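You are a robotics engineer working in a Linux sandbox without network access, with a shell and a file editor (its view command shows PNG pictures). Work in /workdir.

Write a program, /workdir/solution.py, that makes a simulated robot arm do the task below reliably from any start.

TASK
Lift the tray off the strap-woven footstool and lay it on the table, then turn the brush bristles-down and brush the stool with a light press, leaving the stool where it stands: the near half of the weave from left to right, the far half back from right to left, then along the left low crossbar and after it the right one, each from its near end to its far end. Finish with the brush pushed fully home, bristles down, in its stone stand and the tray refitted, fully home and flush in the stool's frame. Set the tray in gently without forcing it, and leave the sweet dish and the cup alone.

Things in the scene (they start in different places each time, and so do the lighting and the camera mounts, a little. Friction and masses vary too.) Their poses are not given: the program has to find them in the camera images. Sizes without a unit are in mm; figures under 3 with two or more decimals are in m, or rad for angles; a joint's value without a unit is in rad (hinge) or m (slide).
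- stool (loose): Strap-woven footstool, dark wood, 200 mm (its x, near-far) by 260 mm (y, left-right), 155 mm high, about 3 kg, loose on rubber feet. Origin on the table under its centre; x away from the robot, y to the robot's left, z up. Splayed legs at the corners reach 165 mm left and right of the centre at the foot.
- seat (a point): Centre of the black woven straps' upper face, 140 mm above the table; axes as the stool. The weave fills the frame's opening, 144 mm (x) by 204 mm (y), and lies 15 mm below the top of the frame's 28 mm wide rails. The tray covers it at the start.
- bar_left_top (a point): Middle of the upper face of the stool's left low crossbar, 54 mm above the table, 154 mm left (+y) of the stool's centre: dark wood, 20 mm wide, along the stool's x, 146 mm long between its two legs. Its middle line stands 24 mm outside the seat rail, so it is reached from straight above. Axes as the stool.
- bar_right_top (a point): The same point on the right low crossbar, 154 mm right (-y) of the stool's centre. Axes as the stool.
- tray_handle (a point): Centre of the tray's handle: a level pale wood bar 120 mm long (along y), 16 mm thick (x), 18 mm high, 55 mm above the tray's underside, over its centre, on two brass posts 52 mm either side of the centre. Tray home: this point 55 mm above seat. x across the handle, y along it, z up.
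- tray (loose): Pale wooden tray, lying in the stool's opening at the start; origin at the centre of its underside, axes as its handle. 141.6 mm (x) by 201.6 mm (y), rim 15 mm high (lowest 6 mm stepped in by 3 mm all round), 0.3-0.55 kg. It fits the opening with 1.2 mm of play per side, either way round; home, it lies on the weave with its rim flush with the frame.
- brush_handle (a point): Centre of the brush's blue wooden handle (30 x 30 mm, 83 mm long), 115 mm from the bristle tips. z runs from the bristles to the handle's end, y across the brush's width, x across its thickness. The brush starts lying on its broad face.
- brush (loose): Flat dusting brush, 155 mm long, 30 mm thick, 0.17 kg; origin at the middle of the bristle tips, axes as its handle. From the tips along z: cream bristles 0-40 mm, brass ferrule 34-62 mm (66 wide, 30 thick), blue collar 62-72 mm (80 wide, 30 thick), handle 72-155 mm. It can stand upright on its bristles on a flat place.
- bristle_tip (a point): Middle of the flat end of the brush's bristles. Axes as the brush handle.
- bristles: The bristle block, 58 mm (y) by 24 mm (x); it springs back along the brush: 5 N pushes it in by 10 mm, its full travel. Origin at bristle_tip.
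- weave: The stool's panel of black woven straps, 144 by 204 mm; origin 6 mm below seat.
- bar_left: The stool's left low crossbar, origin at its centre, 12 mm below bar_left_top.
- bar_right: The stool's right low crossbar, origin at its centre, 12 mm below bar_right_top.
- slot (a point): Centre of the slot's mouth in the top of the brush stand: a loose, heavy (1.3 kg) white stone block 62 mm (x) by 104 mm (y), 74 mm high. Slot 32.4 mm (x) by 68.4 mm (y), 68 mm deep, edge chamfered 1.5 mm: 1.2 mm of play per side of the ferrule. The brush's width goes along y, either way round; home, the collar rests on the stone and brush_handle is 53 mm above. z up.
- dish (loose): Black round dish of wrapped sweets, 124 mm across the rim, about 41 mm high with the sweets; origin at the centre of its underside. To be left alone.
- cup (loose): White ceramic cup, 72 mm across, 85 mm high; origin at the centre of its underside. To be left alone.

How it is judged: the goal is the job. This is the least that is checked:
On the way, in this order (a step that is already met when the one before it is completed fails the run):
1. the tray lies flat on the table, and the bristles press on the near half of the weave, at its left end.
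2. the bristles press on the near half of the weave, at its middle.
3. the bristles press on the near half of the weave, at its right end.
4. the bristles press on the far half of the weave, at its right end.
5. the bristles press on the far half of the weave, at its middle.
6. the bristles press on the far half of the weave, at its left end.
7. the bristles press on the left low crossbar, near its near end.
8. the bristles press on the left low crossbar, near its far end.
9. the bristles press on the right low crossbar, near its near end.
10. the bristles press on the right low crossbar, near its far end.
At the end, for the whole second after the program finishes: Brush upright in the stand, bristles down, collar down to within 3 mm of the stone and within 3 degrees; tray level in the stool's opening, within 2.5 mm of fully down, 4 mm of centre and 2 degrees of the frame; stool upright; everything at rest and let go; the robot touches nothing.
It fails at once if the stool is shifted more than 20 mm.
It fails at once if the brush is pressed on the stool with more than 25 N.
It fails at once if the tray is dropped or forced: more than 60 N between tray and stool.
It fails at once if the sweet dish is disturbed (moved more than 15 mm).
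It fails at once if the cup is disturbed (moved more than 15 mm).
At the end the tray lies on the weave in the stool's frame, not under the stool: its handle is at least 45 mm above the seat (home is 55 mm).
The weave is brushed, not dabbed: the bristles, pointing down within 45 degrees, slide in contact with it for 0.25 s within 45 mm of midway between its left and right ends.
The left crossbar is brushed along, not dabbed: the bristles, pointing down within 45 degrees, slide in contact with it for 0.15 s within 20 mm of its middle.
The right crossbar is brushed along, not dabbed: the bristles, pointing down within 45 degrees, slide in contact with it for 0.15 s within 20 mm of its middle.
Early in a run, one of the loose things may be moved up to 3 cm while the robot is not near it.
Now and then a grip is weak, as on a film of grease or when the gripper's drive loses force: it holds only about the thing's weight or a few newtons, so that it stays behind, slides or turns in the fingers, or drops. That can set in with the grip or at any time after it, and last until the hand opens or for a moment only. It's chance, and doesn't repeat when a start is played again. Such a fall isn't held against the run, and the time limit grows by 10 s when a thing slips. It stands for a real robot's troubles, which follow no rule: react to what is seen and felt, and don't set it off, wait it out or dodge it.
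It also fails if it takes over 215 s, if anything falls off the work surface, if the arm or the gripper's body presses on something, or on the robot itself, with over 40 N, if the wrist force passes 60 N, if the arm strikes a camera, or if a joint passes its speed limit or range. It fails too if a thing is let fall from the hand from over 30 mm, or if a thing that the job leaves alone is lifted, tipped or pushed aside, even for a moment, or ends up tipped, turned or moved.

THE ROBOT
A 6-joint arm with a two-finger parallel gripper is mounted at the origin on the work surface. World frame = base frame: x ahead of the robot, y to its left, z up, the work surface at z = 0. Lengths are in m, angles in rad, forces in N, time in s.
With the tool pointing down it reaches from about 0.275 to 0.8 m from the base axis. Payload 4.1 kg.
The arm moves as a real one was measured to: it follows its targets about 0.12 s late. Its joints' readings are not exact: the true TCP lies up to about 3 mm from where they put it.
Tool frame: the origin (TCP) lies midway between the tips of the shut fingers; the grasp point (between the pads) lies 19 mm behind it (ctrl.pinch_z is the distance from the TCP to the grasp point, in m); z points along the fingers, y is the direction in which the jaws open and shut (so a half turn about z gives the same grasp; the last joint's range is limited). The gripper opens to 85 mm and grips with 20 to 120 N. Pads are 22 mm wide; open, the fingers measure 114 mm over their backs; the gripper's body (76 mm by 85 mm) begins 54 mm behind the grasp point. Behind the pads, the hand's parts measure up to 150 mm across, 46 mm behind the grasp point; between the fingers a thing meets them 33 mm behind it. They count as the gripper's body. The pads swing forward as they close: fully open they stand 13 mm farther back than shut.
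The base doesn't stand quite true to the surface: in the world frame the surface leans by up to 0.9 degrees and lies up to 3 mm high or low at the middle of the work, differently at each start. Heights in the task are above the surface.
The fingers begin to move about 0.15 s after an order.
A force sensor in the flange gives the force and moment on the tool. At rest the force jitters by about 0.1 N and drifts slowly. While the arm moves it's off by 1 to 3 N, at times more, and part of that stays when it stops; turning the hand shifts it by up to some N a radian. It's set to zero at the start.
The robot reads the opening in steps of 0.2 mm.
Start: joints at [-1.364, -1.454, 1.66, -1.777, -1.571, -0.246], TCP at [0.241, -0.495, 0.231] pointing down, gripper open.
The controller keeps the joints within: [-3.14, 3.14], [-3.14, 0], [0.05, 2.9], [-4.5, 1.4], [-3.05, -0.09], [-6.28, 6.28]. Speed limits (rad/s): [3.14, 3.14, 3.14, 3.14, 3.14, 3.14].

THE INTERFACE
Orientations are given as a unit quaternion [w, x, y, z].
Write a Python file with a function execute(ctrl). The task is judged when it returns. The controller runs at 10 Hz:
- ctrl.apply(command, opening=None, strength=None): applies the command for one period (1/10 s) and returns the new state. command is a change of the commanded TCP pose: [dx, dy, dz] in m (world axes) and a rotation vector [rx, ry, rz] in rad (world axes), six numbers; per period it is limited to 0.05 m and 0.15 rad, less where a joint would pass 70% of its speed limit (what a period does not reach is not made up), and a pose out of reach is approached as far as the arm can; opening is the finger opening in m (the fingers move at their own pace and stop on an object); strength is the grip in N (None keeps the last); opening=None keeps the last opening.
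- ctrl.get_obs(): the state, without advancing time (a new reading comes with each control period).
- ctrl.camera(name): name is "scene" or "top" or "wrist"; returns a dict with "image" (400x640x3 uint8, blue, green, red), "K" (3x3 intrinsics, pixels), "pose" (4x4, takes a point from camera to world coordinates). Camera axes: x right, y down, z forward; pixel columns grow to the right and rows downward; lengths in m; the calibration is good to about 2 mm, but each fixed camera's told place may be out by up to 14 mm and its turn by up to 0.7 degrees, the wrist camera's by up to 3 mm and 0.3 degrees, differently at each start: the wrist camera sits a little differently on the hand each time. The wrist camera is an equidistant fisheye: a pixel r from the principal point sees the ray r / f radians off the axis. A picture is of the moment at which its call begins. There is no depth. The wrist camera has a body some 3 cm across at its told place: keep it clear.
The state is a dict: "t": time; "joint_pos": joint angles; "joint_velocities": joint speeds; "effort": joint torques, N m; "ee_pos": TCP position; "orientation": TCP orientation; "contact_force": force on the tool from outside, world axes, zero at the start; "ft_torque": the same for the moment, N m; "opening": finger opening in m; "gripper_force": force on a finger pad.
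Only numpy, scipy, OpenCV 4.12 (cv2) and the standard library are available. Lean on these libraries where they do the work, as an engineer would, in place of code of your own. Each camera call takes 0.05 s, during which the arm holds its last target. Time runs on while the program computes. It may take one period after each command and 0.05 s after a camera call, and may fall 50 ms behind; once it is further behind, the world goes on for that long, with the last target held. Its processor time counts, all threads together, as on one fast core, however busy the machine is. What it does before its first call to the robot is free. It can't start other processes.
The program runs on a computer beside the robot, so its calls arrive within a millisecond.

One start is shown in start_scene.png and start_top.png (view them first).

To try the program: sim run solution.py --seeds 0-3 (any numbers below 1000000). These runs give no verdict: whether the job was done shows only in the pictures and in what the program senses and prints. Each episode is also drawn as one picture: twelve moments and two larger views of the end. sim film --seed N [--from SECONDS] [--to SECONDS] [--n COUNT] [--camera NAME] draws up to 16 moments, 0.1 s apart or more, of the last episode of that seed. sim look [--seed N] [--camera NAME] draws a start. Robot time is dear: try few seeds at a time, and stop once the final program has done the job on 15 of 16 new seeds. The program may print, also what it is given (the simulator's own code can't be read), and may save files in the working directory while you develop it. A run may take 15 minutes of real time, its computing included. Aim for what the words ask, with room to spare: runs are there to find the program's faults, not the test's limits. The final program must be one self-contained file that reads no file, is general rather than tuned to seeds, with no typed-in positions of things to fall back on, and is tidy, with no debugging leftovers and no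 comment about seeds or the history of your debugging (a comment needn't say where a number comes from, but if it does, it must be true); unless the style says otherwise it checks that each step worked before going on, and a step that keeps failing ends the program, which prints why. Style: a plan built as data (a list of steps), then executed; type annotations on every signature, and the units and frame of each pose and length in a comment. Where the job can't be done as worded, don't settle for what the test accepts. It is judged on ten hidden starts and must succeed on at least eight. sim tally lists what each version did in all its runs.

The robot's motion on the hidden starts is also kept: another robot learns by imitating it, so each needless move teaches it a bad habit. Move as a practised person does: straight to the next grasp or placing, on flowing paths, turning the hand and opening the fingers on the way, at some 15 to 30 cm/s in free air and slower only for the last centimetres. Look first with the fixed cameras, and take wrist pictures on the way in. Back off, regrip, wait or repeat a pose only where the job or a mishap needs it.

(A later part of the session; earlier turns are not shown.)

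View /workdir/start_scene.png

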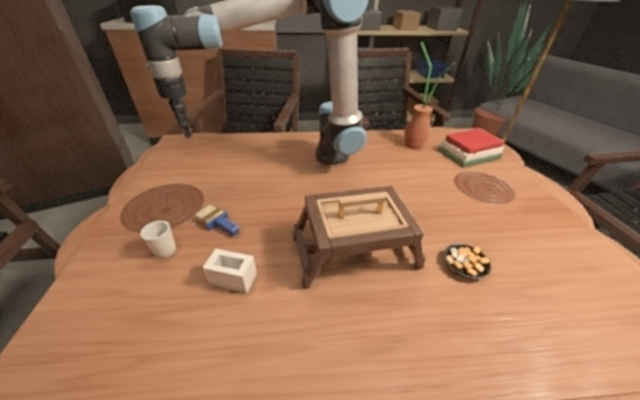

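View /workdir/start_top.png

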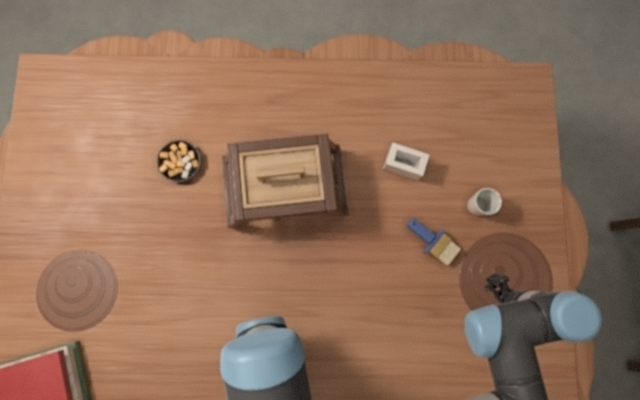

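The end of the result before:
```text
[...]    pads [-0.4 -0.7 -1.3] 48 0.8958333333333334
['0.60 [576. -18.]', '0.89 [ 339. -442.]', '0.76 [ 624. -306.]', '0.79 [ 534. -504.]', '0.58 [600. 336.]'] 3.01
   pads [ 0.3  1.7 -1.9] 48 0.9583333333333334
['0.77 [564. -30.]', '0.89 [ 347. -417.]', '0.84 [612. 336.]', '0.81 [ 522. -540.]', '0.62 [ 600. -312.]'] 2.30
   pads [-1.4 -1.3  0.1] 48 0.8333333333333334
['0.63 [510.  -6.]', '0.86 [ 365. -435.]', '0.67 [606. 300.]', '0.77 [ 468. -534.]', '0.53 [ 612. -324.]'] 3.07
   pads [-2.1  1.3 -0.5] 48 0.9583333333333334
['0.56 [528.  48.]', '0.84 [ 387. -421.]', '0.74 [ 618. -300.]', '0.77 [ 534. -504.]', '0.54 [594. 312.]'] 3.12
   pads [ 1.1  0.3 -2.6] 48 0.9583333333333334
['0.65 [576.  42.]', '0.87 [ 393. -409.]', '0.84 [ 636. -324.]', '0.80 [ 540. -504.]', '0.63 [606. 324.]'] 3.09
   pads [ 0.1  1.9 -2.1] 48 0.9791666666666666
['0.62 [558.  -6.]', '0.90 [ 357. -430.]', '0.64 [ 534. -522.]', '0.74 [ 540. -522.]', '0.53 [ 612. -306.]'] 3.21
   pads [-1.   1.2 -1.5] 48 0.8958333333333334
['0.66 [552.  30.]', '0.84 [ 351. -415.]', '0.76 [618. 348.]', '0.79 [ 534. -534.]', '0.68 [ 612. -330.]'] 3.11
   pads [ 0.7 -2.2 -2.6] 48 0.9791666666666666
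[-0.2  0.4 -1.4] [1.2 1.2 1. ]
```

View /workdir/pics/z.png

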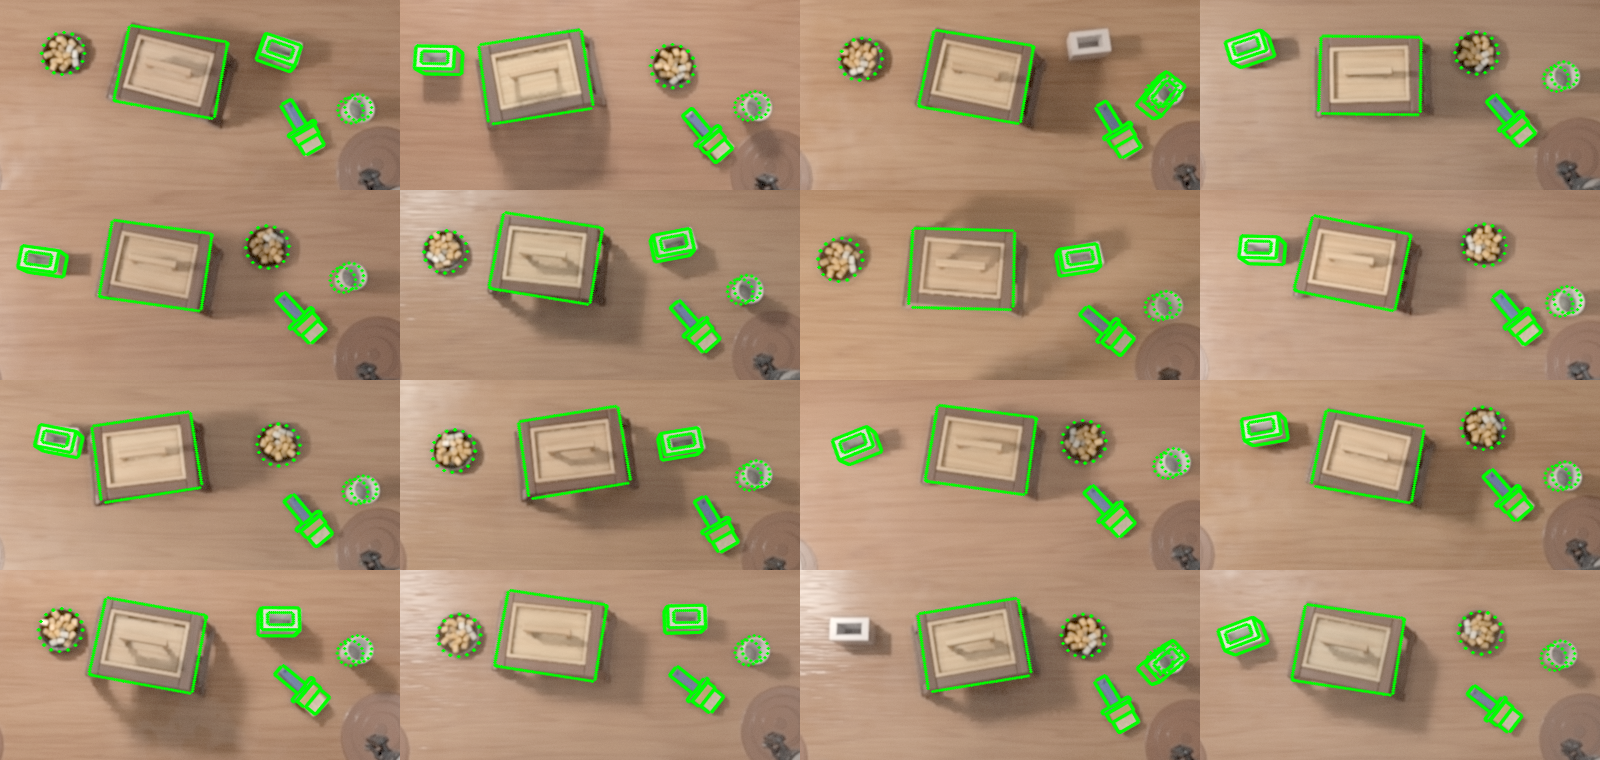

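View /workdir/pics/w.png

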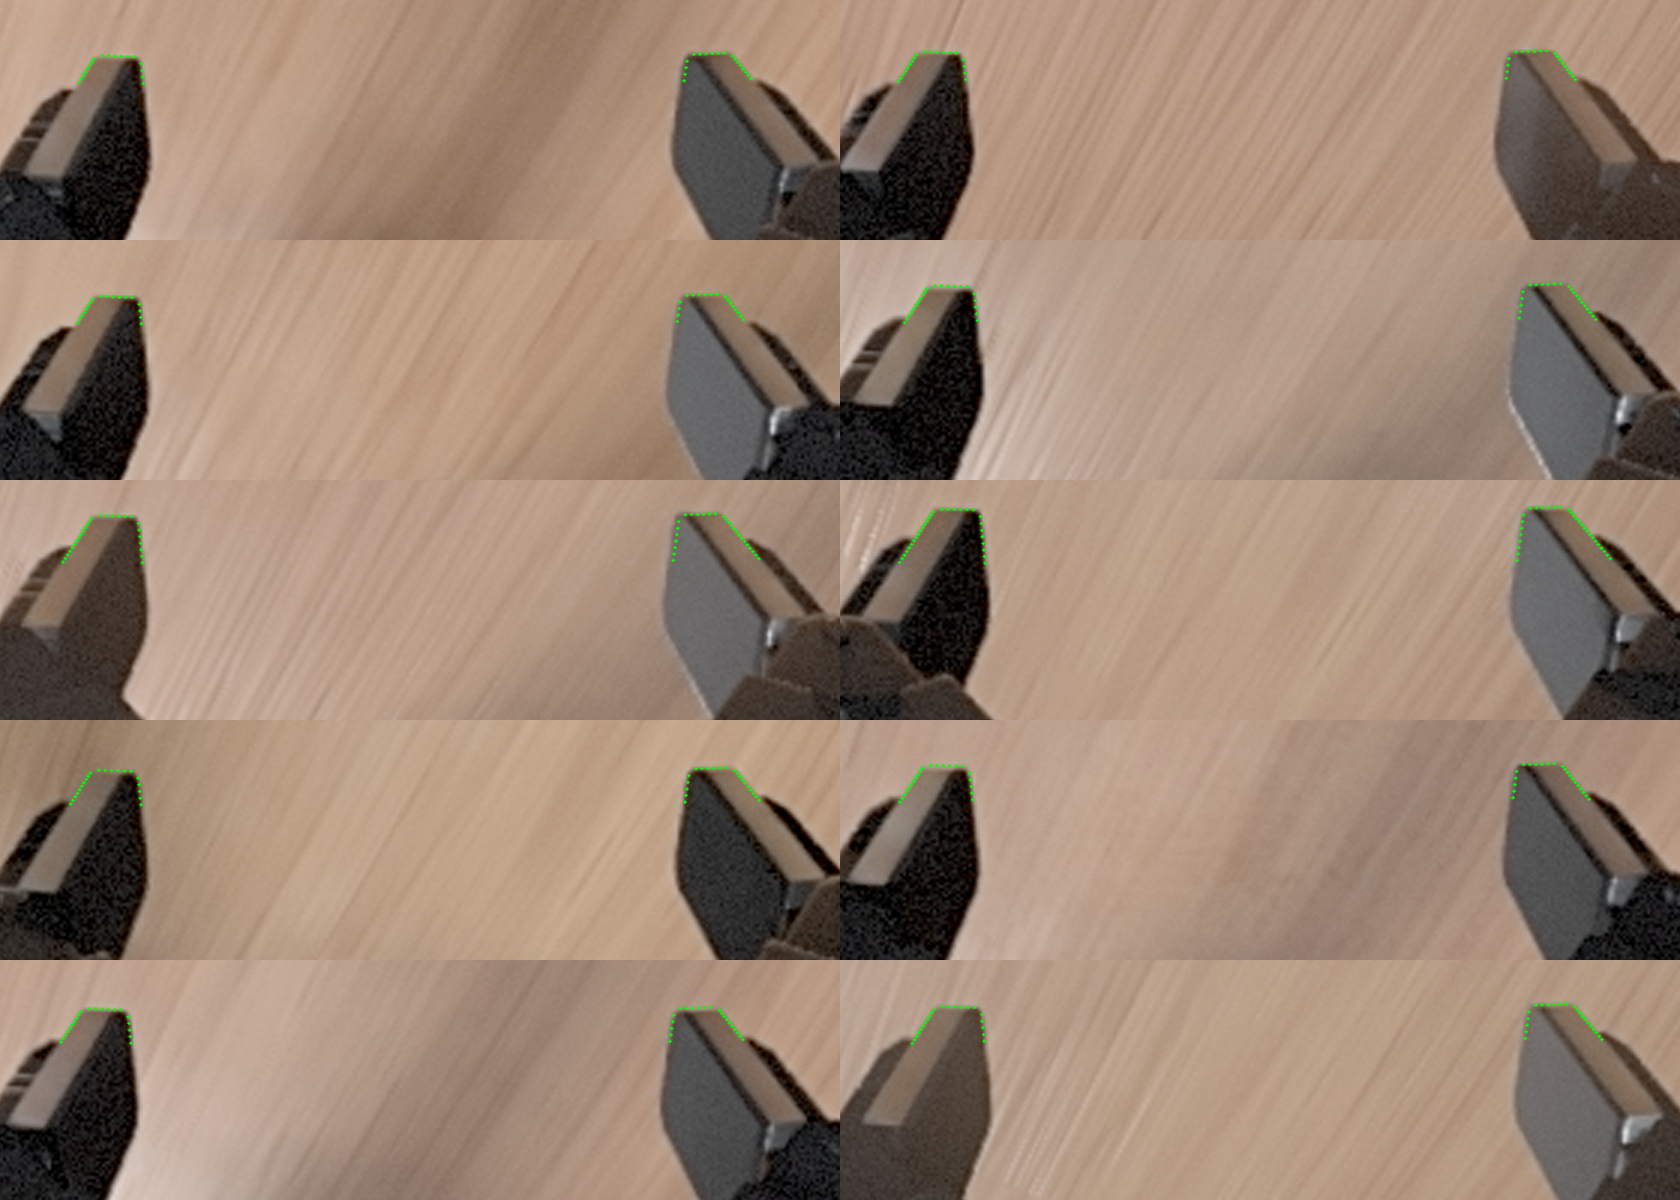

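```bash
cd /workdir; python3 - <<'E'
s=open('dev/part1.py').read()
s=s.replace("from scipy.ndimage import uniform_filter1d","from scipy import fft\nfrom scipy.ndimage import uniform_filter1d")
s=s.replace("""    best_score, best_pose = -np.inf, around
""","""    padded = [fft.next_fast_len(n, real=True) for n in xs.shape]
    spectrum = fft.rfft2(np.moveaxis(colours, -1, 0), padded)

    best_score, best_pose = -np.inf, around
""")
s=s.replace("""        template = cv2.GaussianBlur(template, (3, 3), 0.7)
        template -= template.mean((0, 1))
        common = cv2.matchTemplate(colours, template, cv2.TM_CCORR) / np.prod(size)
        _, score, _, peak = cv2.minMaxLoc(2 * common / (variance + (template ** 2).sum(-1).mean()))
""","""        template = np.array(cv2.split(cv2.GaussianBlur(template, (3, 3), 0.7)))
        template -= template.mean((1, 2), keepdims=True)
        common = fft.irfft2((spectrum * fft.rfft2(template, padded).conj()).sum(0), padded)
        common = common[:2 * slack[1] + 1, :2 * slack[0] + 1] / np.prod(size)
        _, score, _, peak = cv2.minMaxLoc(2 * common / (variance + (template ** 2).sum(0).mean()))
""")
open('dev/part1.py','w').write(s)
E
cat > dev/t2.py <<'E'
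from tools import *
import part1 as S,warnings;warnings.simplefilter('ignore')
from scipy.optimize import least_squares
D=[pickle.load(open(f,'rb')) for f in sorted(glob.glob('data/start_*.pkl'))]
c=D[0]['top'];v=S.View(c['image'],c['K'],c['pose'],False)
for sh in (S.COVERED_STOOL,S.BRUSH,S.STAND,S.CUP,S.DISH):
    t=time.process_time();yaws=np.arange(-sh.period/2,sh.period/2,np.radians(10)) if sh.period else [0]
    T,s=S.search_table(sh,v,S.shift(.48)@sh.rest,(.3,.65),yaws,.006);print(s,time.process_time()-t)
# pad lines
def lines(p):
    y,z,xb,xf,sl=p;P=[];A=[];L=[]
    for s in (1,-1):
        for x in np.linspace(-8,8,10):P.append((x,s*y,z));A.append((1,0,0));L.append(0+3*(s<0))
        for d in np.linspace(3,18,10):P.append((xb,s*(y+sl*d),z-d));A.append((0,0,1));L.append(1+3*(s<0))
        for d in np.linspace(1.2,6,6):P.append((xf,s*(y+d),z));A.append((0,1,0));L.append(2+3*(s<0))
    return np.array(P)/1e3,np.array(A,float),np.array(L)
V=[S.View(d['wrist']['image'],d['wrist']['K'],S.inv(tcp(d['obs']))@d['wrist']['pose'],True) for d in D]
p=np.array([42.7,-13,-11,11,0]);E=np.zeros((16,3))
for it,reach in enumerate((8,6,3,2,2)):
    M=[]
    for v,e in zip(V,E):
        P,A,L=lines(p);w=v.project(P+e/1e3);n=S.unit(v.project(P+e/1e3+1e-5*A)-w)[:,::-1]*[1,-1]
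        o,c=S.edge_offsets(v,w,n,reach);M.append((w+o[:,None]*n,n))
    def res(x):
        q=p.copy()
        if it>1:q[2:]=x[48:]
        P=lines(q)[0]
        return np.concatenate([((v.project(P+e/1e3)-w)*n).sum(1) for v,e,(w,n) in zip(V,x[:48].reshape(16,3),M)]+[(x[48:]-p[2:])*.01,[30*(x[48]+x[49])]])
    r=least_squares(res,np.r_[E.ravel(),p[2:]],loss='cauchy',f_scale=.4);E=r.x[:48].reshape(16,3);p[2:]=r.x[48:]
np.set_printoptions(precision=2)
print(p,E.mean(0),E.std(0));rr=r.fun[:-4].reshape(16,-1)
for e,x in zip(E,rr):print(e,np.array([np.median(x[L==l]) for l in range(6)]))
E
python3 dev/t2.py
cat > dev/t3.py <<'E'
from tools import *
import part1 as S,warnings;warnings.simplefilter('ignore')
log,pics=pickle.load(open('dev/fly.pkl','rb'));W=[c for c in pics if c['name']=='wrist']
def view(c):
    T=tcp(c['obs']);return S.View(c['image'],c['K'],T@S.shift(.0013,-.0015,.001)@S.inv(T)@c['pose'],True,[(S.hand_boxes(c['obs']['opening']),T)])
ims=[]
for sh,T0,ks,show in ((S.COVERED_STOOL,S.shift(.558,-.03)@S.turn(z=-.2),(4,5,6,7,8,10,12,14,26,27,29),(12,27)),(S.BRUSH,S.shift(.363,-.424)@S.turn(z=3.6)@S.BRUSH.rest,(0,1,2,3,15,16,17,20,22,23),(15,22)),(S.STAND,S.shift(.636,-.324)@S.turn(z=-.3),(0,2,3,4,15,24,31,32,33,34),(15,34))):
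    for k in ks:
        v=view(W[k]);t=time.process_time()
        T,s=S.search_table(sh,v,T0,(.05,.05),np.radians(np.arange(-12,13,4)),.004);t1=time.process_time()
        f=S.fit_edges(sh,T,v,np.array([.005]*3+[.02]*3));f=S.fit_edges(sh,f.pose,v,np.array([.005]*3+[.02]*3),(3,2));t2=time.process_time()
        print(k,'%.2f'%s,T[:2,3]*1e3,fmt(f.pose@S.inv(sh.rest)),f.seen,'%.2f  %.3f %.3f'%(f.agreed,t1-t,t2-t1));it=[(sh,f.pose)]
        if sh is S.COVERED_STOOL:
            v.screens.append((S.STOOL.solid,f.pose));g=S.fit_edges(S.TRAY,f.pose@S.shift(z=.1403),v,np.array([.005]*3+[.02]*3),(4,3,2));print('                   ',fmt(g.pose),g.seen,'%.2f'%g.agreed);it.append((S.TRAY,g.pose));v.screens.pop()
        if k in show:
            c=v.project(S.carry(f.pose,sh.solid.mean((0,1))[None]))[0].astype(int)
            ims.append(draw(S,v,it,2,(150,0,470,340)) if sh is S.COVERED_STOOL else cv2.getRectSubPix(draw(S,v,it,4),(640,680),(float(c[0]*4),float(c[1]*4))))
cv2.imwrite('pics/z.png',grid(ims,3))
E
python3 dev/t3.py
```

View /workdir/pics/z.png

```text
0.6304855029957085 0.6946685069999998
0.8780063536730351 0.1382686529999999
0.7444766863769223 0.05152845199999945
0.8181468746496526 0.019854301999999713
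0.5508834136153746 0.020018081999999993
[ 42.7  -13.    -9.76   9.76  -0.01] [ 0.5   0.29 -0.52] [1.27 1.22 1.33]
[-0.62  1.35 -1.06] [-0.26  0.19 -0.23 -0.24  0.22  0.39]
[-0.25 -1.62 -0.62] [-0.08  0.06 -0.1  -0.12  0.1   0.15]
[-1.94  0.42  1.42] [ 1.59 -0.22 -0.04 -0.04  0.05 -0.17]
[ 1.28  0.49 -1.59] [-0.09  0.46 -0.26 -0.07  0.07  0.5 ]
[1.6  0.48 2.04] [-0.31  0.27 -0.15 -0.17  0.15  0.44]
[3.1  1.1  0.98] [ 0.06 -0.13  0.1   0.01  0.   -0.32]
[ 0.91  1.35 -2.46] [-0.2   0.17 -0.12 -0.11  0.07  0.37]
[ 0.99 -0.44 -0.95] [-0.19  0.12 -0.24 -0.12  0.16  0.75]
[ 0.22 -0.72 -0.86] [ 0.08 -0.08  0.38  0.1  -0.08 -0.35]
[ 0.95  1.61 -0.88] [ 0.    0.01 -0.01  0.01  0.03 -0.1 ]
[-0.64 -1.49  1.19] [-0.28  0.21 -0.1  -0.18  0.18  0.79]
[-1.42  1.23  0.65] [-0.   -0.02 -0.03 -0.02  0.05  0.03]
[ 1.94  0.18 -2.13] [-0.09  0.08  0.07 -0.04  0.06 -0.01]
[ 0.82  1.88 -1.46] [ 0.02 -0.03 -0.05 -0.01 -0.    0.01]
[-0.41  1.13 -0.55] [-0.08  0.04 -0.15 -0.12  0.15  0.18]
[ 1.46 -2.24 -2.06] [-0.16  0.15 -0.   -0.12  0.13 -0.  ]
4 0.27 [542. -42.] [540.7 -40.8   0.2] [-7.36 -0.06 -0.12] 61 0.39  0.048 0.022
                    [541.2 -39.9 141.2] [-7.32 -0.09 -0.16] 24 0.46
5 0.39 [550. -50.] [549.4 -47.8  -0.8] [-14.07  -0.06  -0.25] 83 0.77  0.053 0.017
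                    [549.1 -46.  141.7] [-14.02  -0.23  -0.17] 70 0.83
6 0.58 [554. -34.] [554.  -26.2  -1.8] [-14.26   0.04   0.85] 99 0.88  0.034 0.016
                    [553.9 -25.4 142.6] [-14.01  -0.09   0.71] 93 1.00
7 0.64 [554. -26.] [554.7 -22.1  -1.9] [-14.17   0.09   1.04] 111 0.94  0.029 0.015
                    [553.9 -25.3 142.3] [-13.98  -0.14   0.66] 122 1.00
8 0.65 [554. -26.] [554.8 -22.   -1.9] [-14.19   0.06   1.08] 111 0.94  0.052 0.028
                    [553.9 -25.3 142.4] [-13.96  -0.14   0.67] 123 1.00
10 0.63 [554. -26.] [554.1 -21.7  -1.3] [-14.19   0.26   1.12] 99 0.95  0.053 0.026
                    [553.4 -25.1 142.3] [-13.96   0.07   0.7 ] 98 1.00
12 0.63 [554. -26.] [554.4 -23.   -0.5] [-13.96  -0.05   0.37] 94 0.95  0.055 0.027
                    [553.2 -25.1 142.1] [-13.98  -0.23   0.39] 92 1.00
14 0.41 [554. -34.] [550.4 -37.6  -0.4] [-13.92   0.07   0.31] 75 0.83  0.041 0.022
                    [549.4 -40.1 142. ] [-13.89   0.03   0.21] 64 0.92
26 0.38 [554. -30.] [552.8 -29.9  -1.7] [-14.24  -0.     0.27] 142 0.80  0.043 0.032
                    [552.7 -29.7 140.2] [-13.99   0.84  -0.08] 125 0.96
27 0.38 [554. -30.] [552.7 -29.7  -1.8] [-14.21   0.1    0.3 ] 142 0.82  0.042 0.021
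                    [552.7 -29.9 140.1] [-13.96   0.92  -0.02] 129 0.91
29 0.37 [550. -38.] [552.5 -36.   -2.5] [-14.93  -0.56  -1.05] 151 0.73  0.037 0.023
                    [551.7 -32.4 140.8] [-14.19  -0.12  -0.13] 125 0.92
0 0.48 [ 337.5 -399.7] [ 419.4 -377.8    2.2] [-165.4    -0.      0.05] 287 0.23  0.022 0.030
1 0.48 [ 337.5 -399.7] [ 419.3 -378.3    2.9] [-165.28    0.02   -0.02] 288 0.23  0.021 0.034
2 0.54 [ 337.5 -403.7] [ 415.7 -383.6    0.2] [-165.64   -0.02    0.  ] 242 0.19  0.022 0.024
3 0.57 [ 341.  -418.3] [ 417.7 -389.7   -1.2] [-157.68    0.02    0.16] 214 0.33  0.019 0.025
15 0.47 [ 337.5 -391.7] [ 412.5 -372.4    0.3] [-165.69    0.02   -0.04] 281 0.21  0.019 0.027
16 0.30 [ 352.2 -421.5] [ 412.8 -376.8    1.4] [-141.87    0.15    0.06] 230 0.19  0.024 0.024
17 0.15 [ 352.2 -421.5] [ 419.  -372.4   -1. ] [-141.59    0.      0.  ] 107 0.17  0.020 0.016
20 0.07 [ 336.2 -433.5] [ 399.4 -383.6    0.1] [-141.76   -0.02    0.02] 77 0.13  0.026 0.020
22 0.18 [ 337.5 -411.7] [ 413.  -393.9    0.2] [-165.81    0.05    0.02] 181 0.23  0.025 0.026
23 0.45 [ 337.5 -391.7] [ 414.8 -371.6   -0.9] [-166.24    0.11   -0.02] 243 0.19  0.024 0.029
0 0.61 [ 644. -324.] [ 640.6 -326.2   -2. ] [-20.19  -0.51  -0.05] 198 0.64  0.028 0.024
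2 0.71 [ 640. -324.] [ 637.8 -325.7    0.3] [-15.37  -1.13   0.99] 198 0.95  0.023 0.027
3 0.77 [ 640. -324.] [ 637.5 -325.5    0.5] [-14.57  -1.13   1.21] 198 0.92  0.024 0.020
4 0.77 [ 640. -328.] [ 637.9 -325.2   -0.4] [-14.82  -1.01   0.94] 182 0.98  0.023 0.018
15 0.75 [ 640. -328.] [ 636.1 -326.     0.5] [-14.88  -1.04   0.15] 186 0.94  0.020 0.025
24 0.76 [ 640. -324.] [ 636.  -325.9   -0.9] [-15.47  -1.01   0.33] 198 0.89  0.016 0.019
31 0.75 [ 636. -324.] [ 636.1 -323.5   -2. ] [-14.75  -1.04   1.08] 182 0.97  0.018 0.019
32 0.75 [ 636. -324.] [ 635.7 -323.4   -1.8] [-14.71  -0.97   0.98] 182 0.93  0.019 0.025
33 0.75 [ 636. -324.] [ 635.8 -323.4   -1.9] [-14.8   -0.97   0.9 ] 182 0.90  0.021 0.022
34 0.75 [ 636. -324.] [ 636.  -323.4   -2. ] [-14.84  -0.94   0.82] 182 0.90  0.022 0.022
```

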